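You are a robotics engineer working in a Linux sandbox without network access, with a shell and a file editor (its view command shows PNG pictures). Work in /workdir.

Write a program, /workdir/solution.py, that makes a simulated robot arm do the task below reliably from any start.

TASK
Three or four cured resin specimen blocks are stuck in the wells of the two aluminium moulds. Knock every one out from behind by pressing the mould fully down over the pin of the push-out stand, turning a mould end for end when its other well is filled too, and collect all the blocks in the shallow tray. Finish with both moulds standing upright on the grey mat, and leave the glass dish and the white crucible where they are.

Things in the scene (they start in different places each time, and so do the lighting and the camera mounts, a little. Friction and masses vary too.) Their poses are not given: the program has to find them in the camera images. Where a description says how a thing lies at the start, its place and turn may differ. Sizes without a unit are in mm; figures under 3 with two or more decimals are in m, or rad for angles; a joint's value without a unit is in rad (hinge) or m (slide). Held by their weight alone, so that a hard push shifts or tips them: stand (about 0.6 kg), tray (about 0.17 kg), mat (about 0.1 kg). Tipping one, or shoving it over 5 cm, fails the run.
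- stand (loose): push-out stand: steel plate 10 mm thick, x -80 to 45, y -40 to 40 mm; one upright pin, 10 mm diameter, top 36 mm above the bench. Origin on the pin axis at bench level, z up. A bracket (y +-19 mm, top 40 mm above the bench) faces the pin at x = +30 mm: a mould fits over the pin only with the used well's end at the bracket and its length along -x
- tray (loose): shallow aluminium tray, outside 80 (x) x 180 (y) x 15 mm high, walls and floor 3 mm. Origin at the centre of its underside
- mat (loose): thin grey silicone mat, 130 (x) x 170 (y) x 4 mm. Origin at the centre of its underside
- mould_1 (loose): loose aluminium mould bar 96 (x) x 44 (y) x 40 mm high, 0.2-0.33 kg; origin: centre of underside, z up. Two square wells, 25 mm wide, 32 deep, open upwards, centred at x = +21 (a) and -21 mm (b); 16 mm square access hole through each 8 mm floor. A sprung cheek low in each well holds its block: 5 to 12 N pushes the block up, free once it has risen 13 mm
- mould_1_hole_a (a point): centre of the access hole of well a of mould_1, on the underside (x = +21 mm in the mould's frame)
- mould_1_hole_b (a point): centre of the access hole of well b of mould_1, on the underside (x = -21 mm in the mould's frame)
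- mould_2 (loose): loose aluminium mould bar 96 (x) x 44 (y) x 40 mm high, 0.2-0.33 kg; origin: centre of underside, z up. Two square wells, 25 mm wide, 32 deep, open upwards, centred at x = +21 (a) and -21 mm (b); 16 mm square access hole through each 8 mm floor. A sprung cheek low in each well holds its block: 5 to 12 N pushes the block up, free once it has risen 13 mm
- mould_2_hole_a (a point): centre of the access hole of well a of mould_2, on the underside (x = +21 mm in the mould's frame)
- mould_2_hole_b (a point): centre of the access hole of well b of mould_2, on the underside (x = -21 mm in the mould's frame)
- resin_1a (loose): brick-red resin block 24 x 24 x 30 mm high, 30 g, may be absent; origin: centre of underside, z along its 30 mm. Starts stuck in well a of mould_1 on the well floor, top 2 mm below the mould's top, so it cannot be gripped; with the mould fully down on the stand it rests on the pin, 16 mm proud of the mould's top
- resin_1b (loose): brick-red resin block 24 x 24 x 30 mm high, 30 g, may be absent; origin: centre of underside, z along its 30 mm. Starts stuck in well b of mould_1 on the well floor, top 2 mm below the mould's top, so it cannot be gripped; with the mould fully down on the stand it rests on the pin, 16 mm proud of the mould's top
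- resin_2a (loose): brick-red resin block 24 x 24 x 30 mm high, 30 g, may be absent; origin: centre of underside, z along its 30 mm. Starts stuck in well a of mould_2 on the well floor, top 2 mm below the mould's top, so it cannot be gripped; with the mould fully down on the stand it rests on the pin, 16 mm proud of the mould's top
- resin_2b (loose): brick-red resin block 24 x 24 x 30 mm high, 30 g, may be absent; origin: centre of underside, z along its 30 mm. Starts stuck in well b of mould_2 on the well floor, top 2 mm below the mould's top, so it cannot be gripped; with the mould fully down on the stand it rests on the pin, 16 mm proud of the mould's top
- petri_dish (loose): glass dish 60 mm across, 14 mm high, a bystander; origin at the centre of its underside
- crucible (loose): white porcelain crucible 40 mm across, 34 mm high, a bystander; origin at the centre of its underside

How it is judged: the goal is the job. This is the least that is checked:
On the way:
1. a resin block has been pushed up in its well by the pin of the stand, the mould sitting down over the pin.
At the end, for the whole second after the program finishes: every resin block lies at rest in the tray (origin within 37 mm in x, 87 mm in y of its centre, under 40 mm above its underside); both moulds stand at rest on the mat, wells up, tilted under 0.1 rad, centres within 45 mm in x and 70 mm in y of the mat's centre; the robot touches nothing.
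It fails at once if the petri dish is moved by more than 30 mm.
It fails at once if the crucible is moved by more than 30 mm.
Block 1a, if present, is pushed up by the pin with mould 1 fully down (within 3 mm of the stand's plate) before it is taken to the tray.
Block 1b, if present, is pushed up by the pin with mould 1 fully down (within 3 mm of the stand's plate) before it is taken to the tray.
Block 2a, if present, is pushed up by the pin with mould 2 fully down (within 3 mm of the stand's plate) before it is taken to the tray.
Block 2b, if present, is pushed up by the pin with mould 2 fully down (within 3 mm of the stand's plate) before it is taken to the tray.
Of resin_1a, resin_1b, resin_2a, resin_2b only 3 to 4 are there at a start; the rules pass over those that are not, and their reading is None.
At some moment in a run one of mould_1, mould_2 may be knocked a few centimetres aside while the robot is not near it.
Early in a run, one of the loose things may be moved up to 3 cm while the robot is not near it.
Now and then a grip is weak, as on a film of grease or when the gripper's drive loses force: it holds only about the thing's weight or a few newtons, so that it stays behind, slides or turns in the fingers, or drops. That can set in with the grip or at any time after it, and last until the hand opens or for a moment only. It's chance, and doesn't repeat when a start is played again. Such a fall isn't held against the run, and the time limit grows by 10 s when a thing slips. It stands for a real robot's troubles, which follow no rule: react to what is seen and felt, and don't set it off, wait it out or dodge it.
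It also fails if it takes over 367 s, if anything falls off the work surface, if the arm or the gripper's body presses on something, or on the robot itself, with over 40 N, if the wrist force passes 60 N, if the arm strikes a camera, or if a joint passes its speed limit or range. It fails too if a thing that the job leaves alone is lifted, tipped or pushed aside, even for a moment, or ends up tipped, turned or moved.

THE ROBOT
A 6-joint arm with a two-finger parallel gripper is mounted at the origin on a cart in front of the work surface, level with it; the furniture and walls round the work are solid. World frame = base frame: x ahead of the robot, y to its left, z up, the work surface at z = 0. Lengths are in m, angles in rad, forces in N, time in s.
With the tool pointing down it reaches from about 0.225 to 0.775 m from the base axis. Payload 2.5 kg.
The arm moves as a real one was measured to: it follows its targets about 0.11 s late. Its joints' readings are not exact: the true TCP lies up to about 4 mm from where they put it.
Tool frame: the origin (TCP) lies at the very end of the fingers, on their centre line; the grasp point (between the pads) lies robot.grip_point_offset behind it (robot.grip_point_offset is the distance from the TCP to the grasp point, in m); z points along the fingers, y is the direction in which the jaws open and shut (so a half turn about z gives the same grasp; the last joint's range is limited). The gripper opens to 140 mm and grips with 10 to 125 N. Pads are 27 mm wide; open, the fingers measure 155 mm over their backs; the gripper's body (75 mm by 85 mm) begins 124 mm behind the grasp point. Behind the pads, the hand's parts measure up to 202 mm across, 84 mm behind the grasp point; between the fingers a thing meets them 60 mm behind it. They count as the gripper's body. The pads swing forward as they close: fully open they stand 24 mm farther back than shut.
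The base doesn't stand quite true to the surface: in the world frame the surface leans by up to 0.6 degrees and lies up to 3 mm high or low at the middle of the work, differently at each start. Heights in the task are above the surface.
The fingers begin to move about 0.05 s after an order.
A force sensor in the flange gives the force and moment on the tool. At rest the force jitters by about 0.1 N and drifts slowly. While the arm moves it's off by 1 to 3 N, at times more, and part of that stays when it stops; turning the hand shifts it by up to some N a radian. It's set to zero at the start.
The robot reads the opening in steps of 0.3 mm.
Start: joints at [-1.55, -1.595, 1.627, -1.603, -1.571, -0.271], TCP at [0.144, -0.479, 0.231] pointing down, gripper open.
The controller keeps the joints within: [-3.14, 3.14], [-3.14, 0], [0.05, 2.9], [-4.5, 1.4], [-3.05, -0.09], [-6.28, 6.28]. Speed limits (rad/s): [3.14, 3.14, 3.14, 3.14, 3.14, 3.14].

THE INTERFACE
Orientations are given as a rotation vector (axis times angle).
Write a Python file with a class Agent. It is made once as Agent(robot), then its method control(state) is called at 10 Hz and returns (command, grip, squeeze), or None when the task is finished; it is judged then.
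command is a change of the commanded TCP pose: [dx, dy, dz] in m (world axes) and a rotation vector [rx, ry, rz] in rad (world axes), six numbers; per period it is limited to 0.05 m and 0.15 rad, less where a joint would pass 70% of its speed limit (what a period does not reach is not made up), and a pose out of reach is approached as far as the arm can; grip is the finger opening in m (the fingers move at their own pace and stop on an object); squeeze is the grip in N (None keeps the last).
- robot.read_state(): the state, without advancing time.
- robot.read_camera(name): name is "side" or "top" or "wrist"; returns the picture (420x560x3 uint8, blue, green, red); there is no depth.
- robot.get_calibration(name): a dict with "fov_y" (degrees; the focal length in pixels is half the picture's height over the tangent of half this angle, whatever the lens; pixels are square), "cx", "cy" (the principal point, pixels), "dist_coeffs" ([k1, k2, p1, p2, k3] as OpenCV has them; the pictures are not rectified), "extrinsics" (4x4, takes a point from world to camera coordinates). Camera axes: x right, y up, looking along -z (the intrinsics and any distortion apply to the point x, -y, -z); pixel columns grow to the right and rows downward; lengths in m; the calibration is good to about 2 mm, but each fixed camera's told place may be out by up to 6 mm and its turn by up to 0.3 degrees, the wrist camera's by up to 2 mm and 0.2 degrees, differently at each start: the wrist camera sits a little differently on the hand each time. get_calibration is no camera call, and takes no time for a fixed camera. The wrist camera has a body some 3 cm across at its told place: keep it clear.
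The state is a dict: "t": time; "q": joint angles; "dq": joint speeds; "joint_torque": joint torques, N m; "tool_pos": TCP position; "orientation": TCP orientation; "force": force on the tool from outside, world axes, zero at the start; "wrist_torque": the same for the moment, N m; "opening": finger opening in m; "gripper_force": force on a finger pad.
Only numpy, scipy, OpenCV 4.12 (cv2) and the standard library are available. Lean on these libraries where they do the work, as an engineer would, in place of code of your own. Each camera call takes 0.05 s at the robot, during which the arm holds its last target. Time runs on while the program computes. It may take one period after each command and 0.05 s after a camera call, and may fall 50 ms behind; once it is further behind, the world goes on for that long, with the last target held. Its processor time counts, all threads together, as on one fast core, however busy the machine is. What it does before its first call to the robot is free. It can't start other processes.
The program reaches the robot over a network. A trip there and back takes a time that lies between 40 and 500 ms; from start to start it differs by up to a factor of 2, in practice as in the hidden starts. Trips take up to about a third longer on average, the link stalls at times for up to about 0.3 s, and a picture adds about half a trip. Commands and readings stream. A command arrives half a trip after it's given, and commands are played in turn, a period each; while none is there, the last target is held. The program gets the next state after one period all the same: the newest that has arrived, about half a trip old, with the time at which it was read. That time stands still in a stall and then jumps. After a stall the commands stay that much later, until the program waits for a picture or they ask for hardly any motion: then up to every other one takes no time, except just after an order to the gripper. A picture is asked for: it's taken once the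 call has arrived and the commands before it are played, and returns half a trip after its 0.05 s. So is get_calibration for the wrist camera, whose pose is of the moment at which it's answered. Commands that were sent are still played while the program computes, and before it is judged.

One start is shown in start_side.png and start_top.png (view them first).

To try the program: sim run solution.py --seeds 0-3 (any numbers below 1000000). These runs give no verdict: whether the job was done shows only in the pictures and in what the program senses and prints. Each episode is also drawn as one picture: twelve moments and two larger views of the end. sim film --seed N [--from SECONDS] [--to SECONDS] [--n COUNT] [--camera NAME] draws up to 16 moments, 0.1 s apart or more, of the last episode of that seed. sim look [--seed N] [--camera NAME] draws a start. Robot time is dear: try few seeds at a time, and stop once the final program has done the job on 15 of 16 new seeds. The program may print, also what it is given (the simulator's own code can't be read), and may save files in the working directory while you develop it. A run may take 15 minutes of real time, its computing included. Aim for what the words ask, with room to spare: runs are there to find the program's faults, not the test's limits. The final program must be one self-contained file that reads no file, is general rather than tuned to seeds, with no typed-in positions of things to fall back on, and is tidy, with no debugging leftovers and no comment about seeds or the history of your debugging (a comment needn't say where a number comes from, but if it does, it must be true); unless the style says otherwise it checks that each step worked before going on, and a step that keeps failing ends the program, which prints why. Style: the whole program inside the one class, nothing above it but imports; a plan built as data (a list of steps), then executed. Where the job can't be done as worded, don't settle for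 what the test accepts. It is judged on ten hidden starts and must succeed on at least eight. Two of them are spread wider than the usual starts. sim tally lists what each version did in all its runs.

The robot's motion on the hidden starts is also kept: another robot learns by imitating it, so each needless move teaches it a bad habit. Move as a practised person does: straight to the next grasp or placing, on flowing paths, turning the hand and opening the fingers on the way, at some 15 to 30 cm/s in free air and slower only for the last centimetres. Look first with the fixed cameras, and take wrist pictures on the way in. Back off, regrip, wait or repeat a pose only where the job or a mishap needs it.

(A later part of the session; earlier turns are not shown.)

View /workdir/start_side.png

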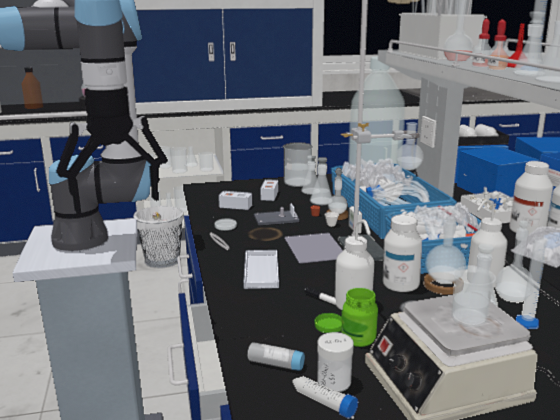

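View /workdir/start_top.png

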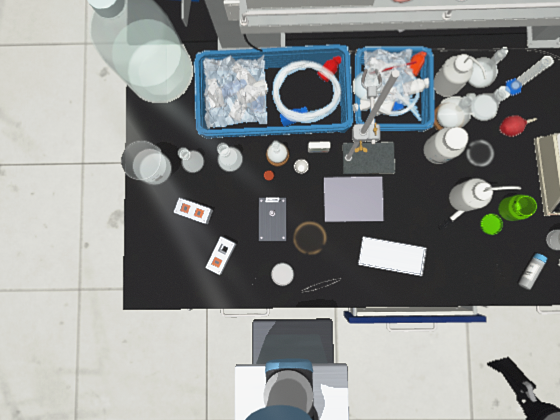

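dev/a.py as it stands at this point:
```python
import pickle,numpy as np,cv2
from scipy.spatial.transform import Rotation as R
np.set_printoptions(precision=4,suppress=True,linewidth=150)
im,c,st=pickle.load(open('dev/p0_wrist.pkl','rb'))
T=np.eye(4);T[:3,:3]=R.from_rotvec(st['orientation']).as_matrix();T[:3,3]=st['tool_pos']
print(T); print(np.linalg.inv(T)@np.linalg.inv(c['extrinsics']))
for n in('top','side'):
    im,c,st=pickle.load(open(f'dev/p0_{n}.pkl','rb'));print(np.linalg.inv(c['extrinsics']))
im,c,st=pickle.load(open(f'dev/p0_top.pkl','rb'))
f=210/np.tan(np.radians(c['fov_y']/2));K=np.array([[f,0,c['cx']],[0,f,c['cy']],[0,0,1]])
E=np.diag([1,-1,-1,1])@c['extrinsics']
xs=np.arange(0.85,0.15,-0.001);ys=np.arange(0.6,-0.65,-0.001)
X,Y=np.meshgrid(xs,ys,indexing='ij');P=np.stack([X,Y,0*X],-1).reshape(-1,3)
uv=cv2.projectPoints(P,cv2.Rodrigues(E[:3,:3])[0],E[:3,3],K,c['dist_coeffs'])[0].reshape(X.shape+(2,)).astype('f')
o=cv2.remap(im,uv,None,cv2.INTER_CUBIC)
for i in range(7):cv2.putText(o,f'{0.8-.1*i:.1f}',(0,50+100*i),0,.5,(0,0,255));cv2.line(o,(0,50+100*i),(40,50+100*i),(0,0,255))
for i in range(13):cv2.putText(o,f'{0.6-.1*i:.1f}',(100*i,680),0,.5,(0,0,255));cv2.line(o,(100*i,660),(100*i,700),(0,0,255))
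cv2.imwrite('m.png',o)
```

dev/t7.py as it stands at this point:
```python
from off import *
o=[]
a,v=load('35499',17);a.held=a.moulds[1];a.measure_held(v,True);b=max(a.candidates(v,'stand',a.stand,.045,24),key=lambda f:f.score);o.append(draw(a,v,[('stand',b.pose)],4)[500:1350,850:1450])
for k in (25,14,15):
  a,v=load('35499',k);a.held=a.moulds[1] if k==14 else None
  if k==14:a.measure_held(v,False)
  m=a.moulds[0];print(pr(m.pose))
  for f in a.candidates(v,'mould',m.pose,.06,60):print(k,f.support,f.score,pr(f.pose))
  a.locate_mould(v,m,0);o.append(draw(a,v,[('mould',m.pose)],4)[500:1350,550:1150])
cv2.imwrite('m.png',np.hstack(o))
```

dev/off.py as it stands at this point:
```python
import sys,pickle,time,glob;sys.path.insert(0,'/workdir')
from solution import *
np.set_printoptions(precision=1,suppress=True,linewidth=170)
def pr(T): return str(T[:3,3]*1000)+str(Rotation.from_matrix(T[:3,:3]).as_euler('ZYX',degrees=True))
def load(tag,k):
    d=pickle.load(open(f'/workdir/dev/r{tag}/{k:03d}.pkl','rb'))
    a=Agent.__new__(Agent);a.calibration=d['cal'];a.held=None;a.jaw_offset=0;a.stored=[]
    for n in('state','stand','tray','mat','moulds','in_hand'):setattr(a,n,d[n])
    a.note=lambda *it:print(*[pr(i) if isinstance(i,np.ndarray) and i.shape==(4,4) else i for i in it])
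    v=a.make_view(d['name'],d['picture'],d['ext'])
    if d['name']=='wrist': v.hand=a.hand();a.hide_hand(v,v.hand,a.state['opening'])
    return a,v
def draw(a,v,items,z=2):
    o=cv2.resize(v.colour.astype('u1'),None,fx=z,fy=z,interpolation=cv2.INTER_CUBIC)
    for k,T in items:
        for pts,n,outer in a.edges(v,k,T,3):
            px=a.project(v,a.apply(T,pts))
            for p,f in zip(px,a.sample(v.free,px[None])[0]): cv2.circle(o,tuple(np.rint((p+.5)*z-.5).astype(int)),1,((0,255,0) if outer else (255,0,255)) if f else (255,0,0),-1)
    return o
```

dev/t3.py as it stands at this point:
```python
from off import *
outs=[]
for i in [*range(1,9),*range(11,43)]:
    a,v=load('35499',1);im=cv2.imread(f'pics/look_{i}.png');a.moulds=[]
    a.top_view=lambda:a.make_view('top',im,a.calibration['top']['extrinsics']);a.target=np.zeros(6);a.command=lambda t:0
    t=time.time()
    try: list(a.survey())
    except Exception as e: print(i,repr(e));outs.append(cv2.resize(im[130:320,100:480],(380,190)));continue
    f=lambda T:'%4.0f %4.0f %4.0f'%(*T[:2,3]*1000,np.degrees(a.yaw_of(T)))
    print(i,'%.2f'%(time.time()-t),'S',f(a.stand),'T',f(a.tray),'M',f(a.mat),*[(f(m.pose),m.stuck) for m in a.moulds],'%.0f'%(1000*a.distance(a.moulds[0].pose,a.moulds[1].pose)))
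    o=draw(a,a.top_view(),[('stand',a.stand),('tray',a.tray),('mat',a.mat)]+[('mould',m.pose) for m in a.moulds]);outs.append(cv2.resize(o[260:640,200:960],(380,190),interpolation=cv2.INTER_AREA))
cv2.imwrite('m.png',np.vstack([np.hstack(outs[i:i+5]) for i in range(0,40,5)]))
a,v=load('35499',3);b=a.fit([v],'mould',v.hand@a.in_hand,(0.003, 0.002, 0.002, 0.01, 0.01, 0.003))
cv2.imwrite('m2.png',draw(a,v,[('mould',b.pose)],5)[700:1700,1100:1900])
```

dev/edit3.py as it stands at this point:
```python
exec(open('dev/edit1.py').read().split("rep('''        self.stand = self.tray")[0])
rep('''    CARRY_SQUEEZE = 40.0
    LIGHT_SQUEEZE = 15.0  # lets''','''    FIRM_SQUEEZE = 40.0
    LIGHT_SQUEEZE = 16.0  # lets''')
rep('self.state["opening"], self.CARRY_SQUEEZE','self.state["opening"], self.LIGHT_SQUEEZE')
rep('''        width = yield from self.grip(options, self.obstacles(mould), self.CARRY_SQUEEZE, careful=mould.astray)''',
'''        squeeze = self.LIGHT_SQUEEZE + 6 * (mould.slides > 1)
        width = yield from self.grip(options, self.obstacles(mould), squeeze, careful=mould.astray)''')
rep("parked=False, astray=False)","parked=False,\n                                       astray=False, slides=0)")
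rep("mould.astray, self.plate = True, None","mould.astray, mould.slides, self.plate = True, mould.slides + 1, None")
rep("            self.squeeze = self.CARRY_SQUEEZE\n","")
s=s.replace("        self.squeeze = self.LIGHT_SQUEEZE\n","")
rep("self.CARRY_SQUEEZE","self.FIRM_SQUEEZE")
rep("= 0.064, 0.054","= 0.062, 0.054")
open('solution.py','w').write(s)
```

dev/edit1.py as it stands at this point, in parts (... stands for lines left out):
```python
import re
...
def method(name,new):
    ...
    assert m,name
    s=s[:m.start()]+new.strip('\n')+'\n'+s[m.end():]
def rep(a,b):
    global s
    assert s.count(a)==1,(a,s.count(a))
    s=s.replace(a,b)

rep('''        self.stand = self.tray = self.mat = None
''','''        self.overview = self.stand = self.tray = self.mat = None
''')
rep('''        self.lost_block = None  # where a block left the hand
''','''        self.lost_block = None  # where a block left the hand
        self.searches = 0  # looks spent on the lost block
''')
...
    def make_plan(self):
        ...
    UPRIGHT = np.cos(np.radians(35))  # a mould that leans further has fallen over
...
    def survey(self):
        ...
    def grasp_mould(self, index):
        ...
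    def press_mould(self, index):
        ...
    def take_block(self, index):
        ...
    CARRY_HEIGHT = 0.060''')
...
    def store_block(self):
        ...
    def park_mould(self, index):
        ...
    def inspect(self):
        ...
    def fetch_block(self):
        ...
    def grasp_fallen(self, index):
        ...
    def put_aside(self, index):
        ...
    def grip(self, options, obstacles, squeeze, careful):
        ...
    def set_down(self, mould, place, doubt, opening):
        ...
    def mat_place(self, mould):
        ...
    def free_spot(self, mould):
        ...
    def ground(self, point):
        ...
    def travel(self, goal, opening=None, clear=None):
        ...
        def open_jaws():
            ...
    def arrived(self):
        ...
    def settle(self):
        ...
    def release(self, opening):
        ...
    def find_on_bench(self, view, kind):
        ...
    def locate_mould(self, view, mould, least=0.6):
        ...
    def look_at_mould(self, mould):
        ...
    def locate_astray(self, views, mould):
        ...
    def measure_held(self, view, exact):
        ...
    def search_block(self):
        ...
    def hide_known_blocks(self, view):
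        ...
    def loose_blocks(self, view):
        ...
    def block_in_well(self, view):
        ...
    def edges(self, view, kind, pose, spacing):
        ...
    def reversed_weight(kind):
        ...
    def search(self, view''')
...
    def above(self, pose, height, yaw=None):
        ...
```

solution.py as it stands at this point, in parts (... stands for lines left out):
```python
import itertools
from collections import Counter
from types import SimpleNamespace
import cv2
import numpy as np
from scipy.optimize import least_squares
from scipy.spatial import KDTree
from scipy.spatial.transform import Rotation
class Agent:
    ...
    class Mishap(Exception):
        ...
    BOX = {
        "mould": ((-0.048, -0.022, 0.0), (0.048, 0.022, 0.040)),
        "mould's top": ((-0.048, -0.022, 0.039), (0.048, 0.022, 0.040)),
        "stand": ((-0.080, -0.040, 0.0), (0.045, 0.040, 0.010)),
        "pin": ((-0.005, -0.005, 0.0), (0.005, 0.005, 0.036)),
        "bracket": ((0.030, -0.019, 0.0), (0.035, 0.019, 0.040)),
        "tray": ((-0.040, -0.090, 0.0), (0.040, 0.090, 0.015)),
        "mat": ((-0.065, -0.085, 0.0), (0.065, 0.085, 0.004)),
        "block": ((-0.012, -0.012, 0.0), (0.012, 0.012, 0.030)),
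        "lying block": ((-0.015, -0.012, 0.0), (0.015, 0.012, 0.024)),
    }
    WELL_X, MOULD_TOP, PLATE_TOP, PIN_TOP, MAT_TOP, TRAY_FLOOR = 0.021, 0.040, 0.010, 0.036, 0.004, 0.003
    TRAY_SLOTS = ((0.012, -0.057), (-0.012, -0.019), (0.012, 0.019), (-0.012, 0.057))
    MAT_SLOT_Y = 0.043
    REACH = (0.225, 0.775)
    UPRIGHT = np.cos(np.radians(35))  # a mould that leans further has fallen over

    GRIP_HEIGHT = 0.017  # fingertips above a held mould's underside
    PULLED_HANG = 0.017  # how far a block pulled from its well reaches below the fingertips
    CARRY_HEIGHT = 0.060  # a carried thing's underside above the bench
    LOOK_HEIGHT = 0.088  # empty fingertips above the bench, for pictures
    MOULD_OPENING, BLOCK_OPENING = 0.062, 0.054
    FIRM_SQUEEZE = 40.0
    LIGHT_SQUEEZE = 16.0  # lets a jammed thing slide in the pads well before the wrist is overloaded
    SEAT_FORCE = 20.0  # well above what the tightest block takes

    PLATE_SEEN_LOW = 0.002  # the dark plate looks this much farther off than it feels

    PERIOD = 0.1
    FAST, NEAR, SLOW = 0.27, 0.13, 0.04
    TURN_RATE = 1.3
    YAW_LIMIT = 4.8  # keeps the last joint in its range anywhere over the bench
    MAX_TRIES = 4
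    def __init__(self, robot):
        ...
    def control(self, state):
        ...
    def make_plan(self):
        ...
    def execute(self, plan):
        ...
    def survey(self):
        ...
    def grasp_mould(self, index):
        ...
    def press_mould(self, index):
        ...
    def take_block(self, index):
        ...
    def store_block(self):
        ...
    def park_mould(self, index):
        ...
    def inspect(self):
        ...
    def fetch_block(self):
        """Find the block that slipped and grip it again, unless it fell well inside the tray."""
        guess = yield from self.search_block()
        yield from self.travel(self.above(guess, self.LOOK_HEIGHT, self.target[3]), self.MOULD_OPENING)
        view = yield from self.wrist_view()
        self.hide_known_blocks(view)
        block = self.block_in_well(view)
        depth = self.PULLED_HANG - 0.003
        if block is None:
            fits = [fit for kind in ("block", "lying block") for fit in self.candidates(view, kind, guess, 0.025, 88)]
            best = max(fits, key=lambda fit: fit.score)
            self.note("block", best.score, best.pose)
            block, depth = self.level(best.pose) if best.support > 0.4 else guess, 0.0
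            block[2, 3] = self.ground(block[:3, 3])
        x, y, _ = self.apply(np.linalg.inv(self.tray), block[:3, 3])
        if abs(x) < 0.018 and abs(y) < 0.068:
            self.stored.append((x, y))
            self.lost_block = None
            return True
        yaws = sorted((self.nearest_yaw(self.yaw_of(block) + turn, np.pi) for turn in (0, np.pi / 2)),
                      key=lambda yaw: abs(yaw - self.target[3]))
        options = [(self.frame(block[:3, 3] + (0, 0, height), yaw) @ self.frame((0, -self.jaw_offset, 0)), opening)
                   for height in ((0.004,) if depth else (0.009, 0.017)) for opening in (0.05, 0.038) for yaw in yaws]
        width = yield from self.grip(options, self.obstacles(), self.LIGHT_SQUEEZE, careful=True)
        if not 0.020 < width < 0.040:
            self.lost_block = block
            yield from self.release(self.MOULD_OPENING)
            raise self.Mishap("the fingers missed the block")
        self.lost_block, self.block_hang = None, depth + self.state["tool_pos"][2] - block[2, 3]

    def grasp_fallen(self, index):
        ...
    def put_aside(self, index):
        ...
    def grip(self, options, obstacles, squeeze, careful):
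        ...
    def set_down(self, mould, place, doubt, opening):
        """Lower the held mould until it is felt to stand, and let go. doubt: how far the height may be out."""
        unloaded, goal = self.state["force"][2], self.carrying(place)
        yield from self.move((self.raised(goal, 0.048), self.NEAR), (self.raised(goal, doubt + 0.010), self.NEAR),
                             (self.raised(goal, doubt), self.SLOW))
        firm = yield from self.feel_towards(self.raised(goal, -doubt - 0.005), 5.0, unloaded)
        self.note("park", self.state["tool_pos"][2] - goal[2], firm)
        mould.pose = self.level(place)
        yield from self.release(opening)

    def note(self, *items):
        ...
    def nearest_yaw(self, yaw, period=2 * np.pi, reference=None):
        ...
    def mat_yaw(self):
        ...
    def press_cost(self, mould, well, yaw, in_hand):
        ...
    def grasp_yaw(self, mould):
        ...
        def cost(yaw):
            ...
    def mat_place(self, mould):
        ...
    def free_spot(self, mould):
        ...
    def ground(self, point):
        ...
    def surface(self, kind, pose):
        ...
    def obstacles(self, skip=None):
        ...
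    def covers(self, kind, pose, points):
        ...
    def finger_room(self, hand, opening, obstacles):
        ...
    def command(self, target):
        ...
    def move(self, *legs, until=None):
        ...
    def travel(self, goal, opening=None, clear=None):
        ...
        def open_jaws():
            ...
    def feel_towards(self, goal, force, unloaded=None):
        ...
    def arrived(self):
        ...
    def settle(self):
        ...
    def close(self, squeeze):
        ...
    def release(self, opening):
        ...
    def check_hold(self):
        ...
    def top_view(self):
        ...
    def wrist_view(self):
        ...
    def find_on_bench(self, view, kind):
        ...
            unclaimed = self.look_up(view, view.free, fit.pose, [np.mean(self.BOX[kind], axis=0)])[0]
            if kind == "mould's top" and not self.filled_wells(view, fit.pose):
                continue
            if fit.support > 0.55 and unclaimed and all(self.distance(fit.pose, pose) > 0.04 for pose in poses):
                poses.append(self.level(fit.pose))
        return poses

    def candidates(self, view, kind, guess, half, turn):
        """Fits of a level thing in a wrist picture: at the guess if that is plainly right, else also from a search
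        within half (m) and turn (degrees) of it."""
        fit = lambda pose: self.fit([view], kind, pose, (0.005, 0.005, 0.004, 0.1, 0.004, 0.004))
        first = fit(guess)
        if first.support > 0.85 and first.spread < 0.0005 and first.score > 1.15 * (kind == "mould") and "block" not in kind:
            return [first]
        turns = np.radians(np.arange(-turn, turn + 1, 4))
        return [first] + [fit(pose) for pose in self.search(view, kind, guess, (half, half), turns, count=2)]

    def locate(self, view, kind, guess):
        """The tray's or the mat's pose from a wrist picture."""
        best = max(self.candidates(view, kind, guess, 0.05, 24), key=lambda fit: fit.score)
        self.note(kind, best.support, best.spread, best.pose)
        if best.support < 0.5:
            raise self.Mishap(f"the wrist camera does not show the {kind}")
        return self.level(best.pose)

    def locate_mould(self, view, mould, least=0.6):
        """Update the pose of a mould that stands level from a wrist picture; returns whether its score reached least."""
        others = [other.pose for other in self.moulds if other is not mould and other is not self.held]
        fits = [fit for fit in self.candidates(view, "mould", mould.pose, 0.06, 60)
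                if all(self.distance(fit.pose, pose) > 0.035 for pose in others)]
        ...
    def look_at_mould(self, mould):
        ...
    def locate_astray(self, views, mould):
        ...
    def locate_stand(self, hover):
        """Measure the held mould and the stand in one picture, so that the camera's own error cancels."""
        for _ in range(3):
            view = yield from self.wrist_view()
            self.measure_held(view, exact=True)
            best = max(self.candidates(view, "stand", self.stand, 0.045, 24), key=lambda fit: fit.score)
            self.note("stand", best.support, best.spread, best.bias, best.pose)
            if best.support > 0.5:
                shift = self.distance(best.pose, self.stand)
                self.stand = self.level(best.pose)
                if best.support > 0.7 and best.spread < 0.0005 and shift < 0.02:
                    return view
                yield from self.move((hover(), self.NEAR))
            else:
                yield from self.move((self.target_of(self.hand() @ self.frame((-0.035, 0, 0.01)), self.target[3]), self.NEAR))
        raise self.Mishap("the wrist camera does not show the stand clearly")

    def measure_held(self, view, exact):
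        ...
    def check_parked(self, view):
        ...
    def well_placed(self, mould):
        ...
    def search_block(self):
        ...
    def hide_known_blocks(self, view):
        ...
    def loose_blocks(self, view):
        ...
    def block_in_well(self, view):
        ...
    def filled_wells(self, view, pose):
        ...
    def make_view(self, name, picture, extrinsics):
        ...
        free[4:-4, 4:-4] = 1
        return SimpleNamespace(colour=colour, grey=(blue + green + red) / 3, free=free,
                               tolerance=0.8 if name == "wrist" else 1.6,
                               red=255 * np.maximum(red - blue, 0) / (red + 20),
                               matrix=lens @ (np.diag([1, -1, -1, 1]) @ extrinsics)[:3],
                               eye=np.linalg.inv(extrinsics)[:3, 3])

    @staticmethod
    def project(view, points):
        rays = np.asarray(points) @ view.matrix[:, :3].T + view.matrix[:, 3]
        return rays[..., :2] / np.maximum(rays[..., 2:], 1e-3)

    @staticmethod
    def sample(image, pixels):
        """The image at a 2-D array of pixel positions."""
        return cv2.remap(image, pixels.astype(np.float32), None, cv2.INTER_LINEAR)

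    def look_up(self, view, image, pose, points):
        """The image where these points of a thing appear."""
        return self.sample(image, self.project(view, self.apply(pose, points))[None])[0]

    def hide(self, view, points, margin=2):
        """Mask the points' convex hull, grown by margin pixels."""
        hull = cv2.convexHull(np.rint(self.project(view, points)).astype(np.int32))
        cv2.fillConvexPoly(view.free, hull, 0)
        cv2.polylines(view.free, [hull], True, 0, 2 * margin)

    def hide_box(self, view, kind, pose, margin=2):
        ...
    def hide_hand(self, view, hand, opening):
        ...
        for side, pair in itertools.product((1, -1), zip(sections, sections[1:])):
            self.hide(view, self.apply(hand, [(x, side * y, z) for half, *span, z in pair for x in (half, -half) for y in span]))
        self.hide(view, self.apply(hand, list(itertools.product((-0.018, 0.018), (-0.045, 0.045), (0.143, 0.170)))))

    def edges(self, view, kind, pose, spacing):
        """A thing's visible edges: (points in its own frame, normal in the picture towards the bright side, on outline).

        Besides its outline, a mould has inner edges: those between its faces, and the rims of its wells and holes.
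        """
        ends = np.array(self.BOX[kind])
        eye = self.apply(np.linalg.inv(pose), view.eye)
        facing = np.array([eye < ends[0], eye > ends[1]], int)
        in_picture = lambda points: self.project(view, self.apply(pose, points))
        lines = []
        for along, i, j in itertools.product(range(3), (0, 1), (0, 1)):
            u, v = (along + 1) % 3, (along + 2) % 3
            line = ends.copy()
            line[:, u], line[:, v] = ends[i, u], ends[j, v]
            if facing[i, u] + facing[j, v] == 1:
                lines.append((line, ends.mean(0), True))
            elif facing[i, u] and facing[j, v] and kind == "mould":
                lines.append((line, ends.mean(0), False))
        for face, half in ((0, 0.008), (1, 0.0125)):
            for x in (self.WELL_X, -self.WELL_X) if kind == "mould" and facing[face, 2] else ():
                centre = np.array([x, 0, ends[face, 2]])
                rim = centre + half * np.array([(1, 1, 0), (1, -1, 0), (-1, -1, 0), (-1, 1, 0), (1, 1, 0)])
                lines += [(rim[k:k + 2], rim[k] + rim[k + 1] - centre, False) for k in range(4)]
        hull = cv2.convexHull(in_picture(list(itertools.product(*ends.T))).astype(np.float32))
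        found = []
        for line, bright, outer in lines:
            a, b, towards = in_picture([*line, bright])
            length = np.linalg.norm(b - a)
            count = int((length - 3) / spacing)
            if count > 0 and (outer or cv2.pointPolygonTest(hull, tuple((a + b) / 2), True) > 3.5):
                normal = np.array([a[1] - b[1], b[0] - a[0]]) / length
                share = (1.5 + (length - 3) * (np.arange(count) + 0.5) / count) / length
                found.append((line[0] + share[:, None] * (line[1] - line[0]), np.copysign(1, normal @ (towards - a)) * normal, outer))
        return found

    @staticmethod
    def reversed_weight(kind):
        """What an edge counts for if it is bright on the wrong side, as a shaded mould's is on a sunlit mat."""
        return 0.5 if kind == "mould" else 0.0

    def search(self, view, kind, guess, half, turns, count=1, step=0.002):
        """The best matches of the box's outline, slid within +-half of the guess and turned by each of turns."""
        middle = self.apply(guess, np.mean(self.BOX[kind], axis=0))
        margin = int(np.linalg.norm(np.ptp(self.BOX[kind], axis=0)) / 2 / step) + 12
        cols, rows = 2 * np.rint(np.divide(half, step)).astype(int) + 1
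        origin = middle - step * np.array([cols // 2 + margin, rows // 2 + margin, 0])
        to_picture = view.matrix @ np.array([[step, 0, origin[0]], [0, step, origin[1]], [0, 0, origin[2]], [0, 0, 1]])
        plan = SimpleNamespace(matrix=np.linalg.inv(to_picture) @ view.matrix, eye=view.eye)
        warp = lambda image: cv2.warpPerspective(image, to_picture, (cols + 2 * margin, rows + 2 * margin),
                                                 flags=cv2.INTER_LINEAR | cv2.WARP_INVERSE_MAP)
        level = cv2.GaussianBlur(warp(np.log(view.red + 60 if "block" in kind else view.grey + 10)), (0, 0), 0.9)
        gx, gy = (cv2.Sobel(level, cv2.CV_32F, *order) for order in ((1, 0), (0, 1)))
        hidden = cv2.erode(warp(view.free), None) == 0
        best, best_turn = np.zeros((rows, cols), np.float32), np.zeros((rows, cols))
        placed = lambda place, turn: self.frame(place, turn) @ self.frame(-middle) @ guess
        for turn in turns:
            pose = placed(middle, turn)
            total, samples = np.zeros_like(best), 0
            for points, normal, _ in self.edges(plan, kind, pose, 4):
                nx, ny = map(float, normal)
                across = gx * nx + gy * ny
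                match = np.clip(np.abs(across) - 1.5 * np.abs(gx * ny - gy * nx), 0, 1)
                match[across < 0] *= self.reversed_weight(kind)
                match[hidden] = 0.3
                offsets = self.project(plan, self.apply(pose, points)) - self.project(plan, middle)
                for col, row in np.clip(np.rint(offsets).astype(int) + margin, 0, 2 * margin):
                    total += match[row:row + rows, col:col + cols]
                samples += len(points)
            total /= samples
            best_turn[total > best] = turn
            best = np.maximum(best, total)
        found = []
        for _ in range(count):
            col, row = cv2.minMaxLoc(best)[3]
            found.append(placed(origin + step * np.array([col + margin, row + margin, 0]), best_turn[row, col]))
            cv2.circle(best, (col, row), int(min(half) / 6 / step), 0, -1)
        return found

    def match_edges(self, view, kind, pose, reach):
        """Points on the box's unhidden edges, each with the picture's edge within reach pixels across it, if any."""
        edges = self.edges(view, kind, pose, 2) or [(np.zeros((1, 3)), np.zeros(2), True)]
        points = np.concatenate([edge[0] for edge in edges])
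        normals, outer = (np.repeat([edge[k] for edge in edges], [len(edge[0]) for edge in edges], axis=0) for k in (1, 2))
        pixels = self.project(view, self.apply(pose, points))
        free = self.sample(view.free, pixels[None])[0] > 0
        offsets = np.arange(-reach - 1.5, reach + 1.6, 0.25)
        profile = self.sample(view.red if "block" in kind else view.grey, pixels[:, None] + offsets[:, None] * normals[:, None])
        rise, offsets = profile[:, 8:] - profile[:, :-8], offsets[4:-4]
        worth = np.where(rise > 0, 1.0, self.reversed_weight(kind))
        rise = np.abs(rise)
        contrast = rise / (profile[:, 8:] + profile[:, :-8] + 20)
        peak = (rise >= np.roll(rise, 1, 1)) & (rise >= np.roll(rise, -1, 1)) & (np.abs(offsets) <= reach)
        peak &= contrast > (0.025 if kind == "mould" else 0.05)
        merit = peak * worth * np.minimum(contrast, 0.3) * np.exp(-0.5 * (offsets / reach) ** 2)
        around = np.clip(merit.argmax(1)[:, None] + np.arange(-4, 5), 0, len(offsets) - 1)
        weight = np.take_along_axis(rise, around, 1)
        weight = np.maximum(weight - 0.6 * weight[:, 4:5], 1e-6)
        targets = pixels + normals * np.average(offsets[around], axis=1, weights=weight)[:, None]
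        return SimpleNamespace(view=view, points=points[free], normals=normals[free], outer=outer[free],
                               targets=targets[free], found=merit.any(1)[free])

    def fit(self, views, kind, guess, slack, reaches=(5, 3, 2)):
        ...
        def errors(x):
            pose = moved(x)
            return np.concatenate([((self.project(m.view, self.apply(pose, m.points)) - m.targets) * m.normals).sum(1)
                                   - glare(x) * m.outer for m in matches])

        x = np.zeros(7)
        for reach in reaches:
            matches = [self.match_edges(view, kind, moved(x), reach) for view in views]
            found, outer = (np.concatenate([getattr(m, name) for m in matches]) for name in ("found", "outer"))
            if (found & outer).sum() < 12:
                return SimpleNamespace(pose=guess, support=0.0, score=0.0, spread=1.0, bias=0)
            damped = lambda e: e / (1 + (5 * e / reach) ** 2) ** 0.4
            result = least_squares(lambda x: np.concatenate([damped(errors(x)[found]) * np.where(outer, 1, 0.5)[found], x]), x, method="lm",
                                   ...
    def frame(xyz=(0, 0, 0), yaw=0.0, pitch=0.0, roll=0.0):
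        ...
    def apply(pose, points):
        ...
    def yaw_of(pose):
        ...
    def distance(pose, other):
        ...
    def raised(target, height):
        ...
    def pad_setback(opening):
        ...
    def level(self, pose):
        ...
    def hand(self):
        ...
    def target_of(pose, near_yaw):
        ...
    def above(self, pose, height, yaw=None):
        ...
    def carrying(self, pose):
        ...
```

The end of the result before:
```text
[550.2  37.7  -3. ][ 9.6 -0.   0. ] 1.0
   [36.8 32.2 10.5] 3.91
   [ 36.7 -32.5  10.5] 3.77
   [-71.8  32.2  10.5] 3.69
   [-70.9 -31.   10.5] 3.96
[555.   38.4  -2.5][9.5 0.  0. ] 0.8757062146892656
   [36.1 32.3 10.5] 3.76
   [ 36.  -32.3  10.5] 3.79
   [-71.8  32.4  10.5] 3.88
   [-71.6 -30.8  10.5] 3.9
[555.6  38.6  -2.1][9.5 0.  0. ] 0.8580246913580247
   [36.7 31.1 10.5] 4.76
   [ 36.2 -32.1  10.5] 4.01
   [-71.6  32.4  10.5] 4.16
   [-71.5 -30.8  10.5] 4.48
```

```bash
cd /workdir; cat > dev/edit4.py <<'E'
exec(open('dev/edit1.py').read().split("rep('''        self.stand = self.tray")[0])
rep('''    TRAY_SLOTS =''','''    SCREWS = tuple(itertools.product((0.037, -0.072), (0.032, -0.032), (0.0105,)))  # bright heads on the stand's plate
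    SCREW_RADIUS = 0.0038
    TRAY_SLOTS =''')
rep('''the rims of its wells and holes.
''','''the rims of its wells and holes.
        The stand's are the rims of its screw heads.
''')
rep('''outer))
        return found
''','''outer))
        for screw, angle in itertools.product(self.SCREWS if kind == "stand" and spacing < 4 else (), np.arange(12) * np.pi / 6):
            point = screw + self.SCREW_RADIUS * np.array([np.cos(angle), np.sin(angle), 0])
            inwards = np.diff(in_picture([point, screw]), axis=0)[0]
            if np.linalg.norm(inwards) > 2:
                found.append((point[None], inwards / np.linalg.norm(inwards), False))
        return found
''')
rep("np.minimum(contrast, 0.3)","np.minimum(contrast, 0.15)")
rep("np.where(outer, 1, 0.5)[found]","np.where(outer, 1, 0.8)[found]")
rep('''        worth = np.where(rise > 0, 1.0, self.reversed_weight(kind))
''','''        worth = np.where(rise > 0, 1.0, self.reversed_weight(kind) * (outer | (kind == "mould"))[:, None])
''')
rep('''        return 0.5 if kind == "mould" else 0.0''','''        return {"mould": 0.5, "stand": 0.25}.get(kind, 0.0)''')
method('candidates','''
    def candidates(self, view, kind, guess, half, turn):
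        """Fits of a level thing in a wrist picture: at the guess if that is plainly right, else also from a search
        within half (m) and turn (degrees) of it. Fits at an unlikely height score less."""
        def fits(pose):
            for reaches in ((5, 3, 2), (2, 2)):
                fit = self.fit([view], kind, pose, (0.005, 0.005, 0.003, 0.1, 0.004, 0.004), reaches)
                fit.score -= 20 * max(abs(fit.pose[2, 3] - guess[2, 3]) - 0.007, 0)
                yield fit

        found = []
        for fit in fits(guess):
            if fit.support > 0.85 and fit.spread < 0.0005 and fit.score > {"mould": 1.2, "stand": 1, "tray": 0, "mat": 0}.get(kind, 2):
                return [fit]
            found.append(fit)
        turns = np.radians(np.arange(-turn, turn + 1, 4))
        return found + [fit for pose in self.search(view, kind, guess, (half, half), turns, count=2) for fit in fits(pose)]
''')
rep('''self.note("stand", best.support, best.spread''','''self.note("stand", best.support, best.score, best.spread''')
rep("if best.support > 0.5:\n                shift","if best.score > 0.5:\n                shift")
rep("if best.support > 0.7 and best.spread","if best.score > 0.68 and best.spread")
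rep("PLATE_SEEN_LOW = 0.002","PLATE_SEEN_LOW = 0.001")
rep("-doubt - 0.005), 5.0,","-doubt - 0.005), 8.0,")
open('solution.py','w').write(s)
E
python3 dev/edit4.py; python3 dev/t7.py; cat > dev/t9.py <<'E'
from off import *
for k in (3,8,11,17,18,19,20,21):
  a,v=load('35499',k);a.held=a.moulds[1];a.note=lambda *x:0;a.measure_held(v,True)
  for d in((0,0,0),(.03,0,0),(-.03,0,0),(0,.03,0),(0,-.03,0)):
    t=time.time();b=max(a.candidates(v,'stand',a.frame(d)@a.stand,.045,24),key=lambda f:f.score);print(k,round(b.support,2),round(b.score,2),round(b.spread*1e3,2),pr(b.pose),round(time.time()-t,2))
E
python3 dev/t9.py
```

```text
held 1.0 1.4246666666666667 0.34631136565928683 [  0.2   0.1 -17.1][-180.   -0.   -0.]
[ 565.1 -344.1    7.9][174.5   0.    0. ]
25 0.9611650485436893 1.2224983818770228 [ 565.4 -344.1    1.9][174.6   0.1   0.1]
mould 0.9611650485436893 1.2224983818770228 0.24951007546138335 [ 565.4 -344.1    1.9][174.6   0.1   0.1]
held 0.9905660377358491 1.5278993710691826 0.35922417566707326 [ -0.4   0.  -20.3][-180.     0.2    0. ]
[ 589.6 -260.7    1.4][-180.    0.    0.]
14 0.6875 1.2955 [ 590.1 -260.9    2.9][180.  -0.   0.]
14 0.6875 1.2955 [ 590.2 -260.9    2.9][180.   0.   0.]
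14 0.6902654867256637 1.3029321533923304 [ 590.1 -260.9    2.9][180.   -0.    0.1]
14 0.7053571428571429 1.3200238095238097 [ 590.4 -261.     2.8][180.    0.1   0. ]
14 0.5658914728682171 0.8478914728682171 [ 577.1 -260.9    3. ][180.  -0.   0.]
14 0.5813953488372093 0.8587286821705427 [ 577.1 -261.     2.6][180.  -0.   0.]
mould 0.7053571428571429 1.3200238095238097 0.40815160634387443 [ 590.4 -261.     2.8][180.    0.1   0. ]
[ 589.6 -260.7    1.4][-180.    0.    0.]
15 0.6372549019607843 1.1985882352941177 [ 589.9 -260.7    2.8][-180.   -0.    0.]
15 0.6274509803921569 1.1887843137254903 [ 589.9 -260.7    2.8][-180.   -0.    0.]
15 0.6372549019607843 1.2052549019607843 [ 590.  -260.8    2.7][-180.   -0.    0.]
15 0.63 1.198 [ 590.1 -260.8    2.7][-180.    0.    0.]
15 0.5486725663716814 0.2980058997050147 [ 581.  -266.5   -0.3][-179.8    0.     0. ]
15 0.4396551724137931 0.22298850574712642 [ 580.9 -267.6   -0.2][178.2   0.    0. ]
mould 0.6372549019607843 1.2052549019607843 0.4305248396197894 [ 590.  -260.8    2.7][-180.   -0.    0.]
3 1.0 1.1 0.35 [548.1  69.9  -2.2][ 0.6 -0.  -0. ] 0.09
3 1.0 1.1 0.35 [548.1  69.9  -2.2][ 0.6 -0.  -0. ] 0.08
3 1.0 1.1 0.35 [548.1  69.9  -2.2][ 0.6 -0.  -0. ] 0.08
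3 1.0 1.1 0.35 [548.1  69.9  -2.2][ 0.6 -0.  -0. ] 0.08
3 1.0 1.1 0.35 [548.1  69.9  -2.2][ 0.6 -0.  -0. ] 0.1
8 0.91 1.02 0.24 [546.6  70.8  -5.3][1.3 0.  0. ] 0.09
8 0.91 1.02 0.24 [546.6  70.8  -5.3][1.3 0.  0. ] 0.09
8 0.9 1.01 0.24 [546.6  70.8  -5.3][1.3 0.  0. ] 0.08
8 0.91 1.02 0.24 [546.6  70.8  -5.3][1.3 0.  0. ] 0.09
8 0.91 1.02 0.25 [546.6  70.8  -5.3][1.3 0.  0. ] 0.08
11 1.0 1.09 0.24 [548.5  70.3  -4.6][0.8 0.  0. ] 0.01
11 1.0 1.09 0.24 [548.5  70.3  -4.6][0.8 0.  0. ] 0.08
11 1.0 1.08 0.24 [548.5  70.4  -4.6][0.8 0.  0. ] 0.08
11 1.0 1.09 0.24 [548.5  70.3  -4.6][0.8 0.  0. ] 0.09
11 1.0 1.08 0.24 [548.5  70.4  -4.6][0.8 0.  0. ] 0.08
17 0.7 0.76 0.45 [546.1 -72.3  -7. ][-17.7   0.   -0. ] 0.1
17 0.7 0.76 0.45 [546.1 -72.3  -7. ][-17.7   0.   -0. ] 0.09
17 0.71 0.77 0.37 [546.3 -71.8  -8.1][-17.3   0.    0. ] 0.1
17 0.71 0.77 0.37 [546.3 -71.8  -8.1][-17.3   0.    0. ] 0.09
17 0.69 0.75 0.38 [546.3 -71.5  -7.8][-17.1   0.    0. ] 0.08
18 0.72 0.76 0.35 [546.5 -71.   -7.6][-16.7   0.    0. ] 0.09
18 0.7 0.74 0.35 [546.4 -71.1  -7.6][-16.8   0.    0. ] 0.08
18 0.71 0.75 0.35 [546.4 -71.1  -7.7][-16.8   0.    0. ] 0.09
18 0.7 0.74 0.35 [546.4 -71.1  -7.6][-16.8   0.    0. ] 0.09
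18 0.71 0.76 0.35 [546.4 -71.1  -7.6][-16.8   0.    0. ] 0.08
19 0.71 0.74 0.32 [546.4 -71.   -8.3][-16.9   0.    0. ] 0.09
19 0.71 0.74 0.32 [546.4 -71.   -8.3][-16.9   0.    0. ] 0.09
19 0.71 0.74 0.32 [546.4 -71.   -8.3][-16.9   0.    0. ] 0.09
19 0.71 0.74 0.32 [546.4 -71.   -8.3][-16.9   0.    0. ] 0.09
19 0.71 0.73 0.4 [546.  -71.8  -6.8][-17.3   0.   -0. ] 0.08
20 0.68 0.72 0.35 [546.3 -71.2  -7.5][-16.9   0.    0. ] 0.1
20 0.67 0.72 0.36 [546.3 -71.   -7.5][-16.8   0.    0. ] 0.09
20 0.65 0.69 0.36 [546.2 -71.2  -7.6][-16.9   0.    0. ] 0.08
20 0.65 0.69 0.36 [546.2 -71.2  -7.6][-16.9   0.    0. ] 0.09
20 0.65 0.69 0.36 [546.2 -71.2  -7.6][-16.9   0.    0. ] 0.08
21 0.74 0.75 0.32 [546.3 -71.1  -8.3][-16.9   0.    0. ] 0.09
21 0.73 0.76 0.32 [546.3 -71.   -8.2][-16.8   0.    0. ] 0.08
21 0.73 0.74 0.32 [546.3 -71.1  -8.3][-16.9   0.    0. ] 0.09
21 0.73 0.74 0.32 [546.3 -71.1  -8.3][-16.9   0.    0. ] 0.09
21 0.73 0.74 0.32 [546.3 -71.1  -8.3][-16.9   0.    0. ] 0.07
```

```bash
cd /workdir; cat > dev/edit5.py <<'E'
exec(open('dev/edit1.py').read().split("rep('''        self.stand = self.tray")[0])
rep('''    @staticmethod
    def reversed_weight''','''    @staticmethod
    def channel(view, kind):
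        """The image in which a thing is brighter than its surroundings. For the dark stand, brown stains are taken out."""
        if "block" in kind:
            return view.red + 50
        if kind == "stand":
            return np.maximum(view.grey - 1.1 * np.maximum(view.colour[..., 2] - view.colour[..., 0], 0), view.grey / 3)
        return view.grey

    @staticmethod
    def reversed_weight''')
rep('np.log(view.red + 60 if "block" in kind else view.grey + 10)','np.log(self.channel(view, kind) + 10)')
rep('self.sample(view.red if "block" in kind else view.grey,','self.sample(self.channel(view, kind),')
rep('''{"mould": 0.5, "stand": 0.25}.get(kind, 0.0)''','''0.5 if kind == "mould" else 0.0''')
rep('''self.reversed_weight(kind) * (outer | (kind == "mould"))[:, None])''','''self.reversed_weight(kind))''')
open('solution.py','w').write(s)
E
python3 dev/edit5.py; python3 dev/t9.py | awk 'NR%2'; python3 dev/t3.py | cut -c1-24 | paste - - - - -
```

```text
3 1.0 1.1 0.35 [548.1  69.9  -2.2][ 0.6 -0.  -0. ] 0.09
3 1.0 1.1 0.35 [548.1  69.9  -2.2][ 0.6 -0.  -0. ] 0.08
3 1.0 1.1 0.35 [548.1  69.9  -2.2][ 0.6 -0.  -0. ] 0.09
8 0.91 1.02 0.24 [546.6  70.8  -5.3][1.3 0.  0. ] 0.1
8 0.91 1.02 0.24 [546.6  70.8  -5.3][1.3 0.  0. ] 0.09
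11 1.0 1.09 0.24 [548.5  70.3  -4.6][0.8 0.  0. ] 0.01
11 1.0 1.08 0.24 [548.5  70.4  -4.6][0.8 0.  0. ] 0.09
11 1.0 1.08 0.24 [548.5  70.4  -4.6][0.8 0.  0. ] 0.08
17 0.99 1.02 0.27 [546.1 -71.6  -7.7][-17.2   0.    0. ] 0.08
17 0.99 1.02 0.26 [546.1 -71.6  -7.7][-17.2   0.    0. ] 0.08
18 0.99 1.02 0.22 [546.1 -71.5  -7.3][-17.   0.   0.] 0.01
18 0.99 1.02 0.22 [546.1 -71.5  -7.2][-17.   0.   0.] 0.09
18 0.99 1.02 0.22 [546.1 -71.5  -7.3][-17.   0.   0.] 0.07
19 0.99 1.02 0.23 [546.1 -71.5  -7.5][-17.1   0.    0. ] 0.07
19 1.0 1.03 0.23 [546.1 -71.5  -7.5][-17.1   0.    0. ] 0.07
20 1.0 1.03 0.24 [546.2 -71.4  -7.8][-17.1   0.    0. ] 0.01
20 1.0 1.03 0.24 [546.2 -71.4  -7.8][-17.1   0.    0. ] 0.09
20 1.0 1.03 0.24 [546.2 -71.4  -7.8][-17.1   0.    0. ] 0.07
21 0.99 1.02 0.23 [546.1 -71.5  -7.4][-17.1   0.    0. ] 0.08
21 0.99 1.02 0.23 [546.1 -71.5  -7.4][-17.1   0.    0. ] 0.08
1 0.94 S  563   18    7 	2 0.86 S  599  -66   12 	3 0.86 S  531 -111  -40 	4 0.87 S  572  -86  -19 	5 0.89 S  552   57    1 
6 0.92 S  535   -0  -14 	7 0.86 S  614   21   10 	8 0.89 S  621   44    5 	11 0.87 S  538  -29   -9	12 0.86 S  651   49   20
13 0.85 S  593  103    5	14 0.84 S  581  -23    2	15 0.85 S  595  -23   19	16 0.79 S  560  -59  -16	17 0.84 S  566   32   15
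18 0.79 S  511  -63  -39	19 0.86 S  554   62   18	20 0.78 S  589   37    0	21 0.88 S  612   37  -10	22 0.82 S  561    6  -30
23 0.78 S  548   -7  -18	24 0.80 S  518   76   44	25 0.77 S  528   83    5	26 0.77 S  531   -6   23	27 0.72 S  523  -24  -13
28 0.70 S  533   20   10	29 0.76 S  552   70    2	30 0.86 S  562   39  -14	31 0.86 S  586  -57  -11	32 0.87 S  525  -89    1
33 0.85 S  595 -127   -6	34 0.89 S  568    3   25	35 0.87 S  504   90   47	36 0.89 S  533  -73  -13	37 0.79 S  508    1  -14
38 0.80 S  530  -81    7	39 0.83 S  486   12    9	40 0.85 S  520  -70    6	41 0.82 S  505  -14   11	42 0.88 S  528  -73  -24
```

```bash
cd /workdir; cat > dev/inject.py <<'E'

_Log = Agent
class Agent(_Log):
    def __init__(s, robot):
        s.cnt = Counter(); s.cur=None; s.tick=0; s.drop=0
        for n in ('press_mould','store_block','park_mould'):
            def w(*a, n=n, f=getattr(s,n)):
                s.cnt[n]+=1; s.cur=(n,s.cnt[n]); s.tick=0
                try: return (yield from f(*a))
                finally: s.cur=None
            setattr(s,n,w)
        super().__init__(robot)
    def control(s, st):
        c = super().control(st); s.tick+=1
        if c is None: return c
        if FAULTS.get(s.cur)==s.tick: s.drop=4; s.w=st['opening']+0.014; print('INJECT',s.cur,round(st['t'],1),st['tool_pos']*1000)
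        if s.drop: s.drop-=1; c=(c[0],max(s.w,c[1]),c[2])
        return c
E
mk(){ cat solution.py dev/wrap.py > dev/run.py; echo "FAULTS=$1" >> dev/run.py; cat dev/inject.py >> dev/run.py; }; declare -f mk > dev/mk.sh
mk "{('press_mould',1):11,('store_block',1):4,('store_block',2):9,('store_block',4):14,('park_mould',1):11}"; sim run dev/run.py --seeds 5
```

```text
seed 5: ran (87.26 s, 15.8 s of it while the program computed)
  peaks (forces smoothed over 0.04 s; joint_speed as a share of its limit): {'wrist_N': 26.75, 'joint_speed': 0.31}
  printed:
    tag 68177
      5.4 #2 mould 1 1.3 0.416 [426.  252.   -1.8][-81.2   0.1  -0. ]
    INJECT ('press_mould', 1) 7.8 [428.9 242.5  73.2]
    8.8 s, press_mould: the mould slipped out of the fingers
      10.3 #3 mould 0.576 0.637 0.389 [425.4 168.   -2.1][-111.3   -0.    -0. ]
      11.7 #4 astray 0.99 1.41 [434.  191.7  -2.8][-111.3    0.8   -0.9]
      24.4 #5 held 0.934 1.45 0.396 [  0.   -0.4 -17.5][0.  0.2 0. ]
      24.4 #5 stand 0.91 1.02 0.000281 0 [519.    4.6  -5.8][-15.7  -0.   -0. ]
      26.7 #5 seat -0.000304 True
    INJECT ('store_block', 1) 28.4 [519.9   3.9  48. ]
    29.4 s, store_block: the block slipped out of the fingers
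      30.9 #6 mould 0.908 1.45 0.339 [499.4  10.1   5.6][164.1  -0.   -0.2]
      30.9 #6 mould 0 0 0 [568.  273.6   0.3][33.7  0.   0. ]
      30.9 #6 loose [516.1   0.6  45.6][0. 0. 0.]
      32.4 #7 in well 0.475 [  0.9   0.4 -15.1][ 0.   0.  -0.1]
      32.4 #7 block 0.476 [513.6   4.   45.2][-15.2  -0.    0. ]
    INJECT ('store_block', 2) 40.2 [506.8 -34.5  74.3]
    41.2 s, store_block: the block slipped out of the fingers
      42.8 #8 mould 0.255 0.738 0.391 [498.9   7.1   6.2][165.5  -0.   -0. ]
      42.8 #8 mould 0 0 0 [568.  273.6   0.3][33.7  0.   0. ]
      42.8 #8 loose [ 504.6 -113.    -5.8][0. 0. 0.]
      44.4 #9 block 0.721 [ 505.9 -114.7   -6.8][ 3.2 -0.   0. ]
      53.6 #10 tray 0.805 0.000175 [ 436.2 -356.4   -6.6][-9.9  0.1 -0. ]
      55.0 #10 store [ 2.7 -2.3  0.4] 16.7
      58.1 #11 mould 0.993 1.32 0.406 [499.6   7.7   5.4][165.6   0.    0. ]
    INJECT ('park_mould', 1) 60.5 [508.7 -12.4  77.9]
    62.0 s, park_mould: the mould slipped out of the fingers
      63.0 #12 mould 0.455 0.313 0.383 [ 587.2 -225.6   -6.1][176.9   0.   -0. ]
      64.4 #13 astray 0.469 0.457 [ 542.2 -194.6   -9. ][87.1 -3.5 88.1]
    64.4 s, grasp_mould: the wrist camera does not show the mould
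      67.8 #14 mould 0.438 0.289 0.393 [ 587.2 -225.6   -5.7][177.   0.   0.]
      69.2 #15 astray 0.475 0.431 [ 542.1 -187.7   12.7][87.1  1.  91.5]
    69.2 s, grasp_mould: the wrist camera does not show the mould
      72.5 #16 mould 0.438 0.295 0.395 [ 587.2 -225.6   -5.7][177.   0.  -0.]
      73.9 #17 astray 0.464 0.423 [ 542.1 -187.1   14.1][87.1 -0.8 91.7]
    73.9 s, grasp_mould: the wrist camera does not show the mould
      77.4 #18 mould 0.438 0.295 0.395 [ 587.2 -225.6   -5.7][177.   0.  -0.]
      78.8 #19 astray 0.46 0.415 [ 542.1 -187.    14.3][87.  -1.1 91.7]
    78.8 s, grasp_mould: the wrist camera does not show the mould
      82.3 #20 mould 0.438 0.287 0.395 [ 587.2 -225.6   -5.7][177.   0.  -0.]
      83.7 #21 astray 0.462 0.42 [ 542.1 -186.9   14.4][87.  -1.2 91.7]
    83.7 s, grasp_mould: the wrist camera does not show the mould
    Stopped: grasp_mould failed 5 times, last because the wrist camera does not show the mould.
seed 5 drawn, picture: /workdir/pics/film_10_5.png
1 run
```

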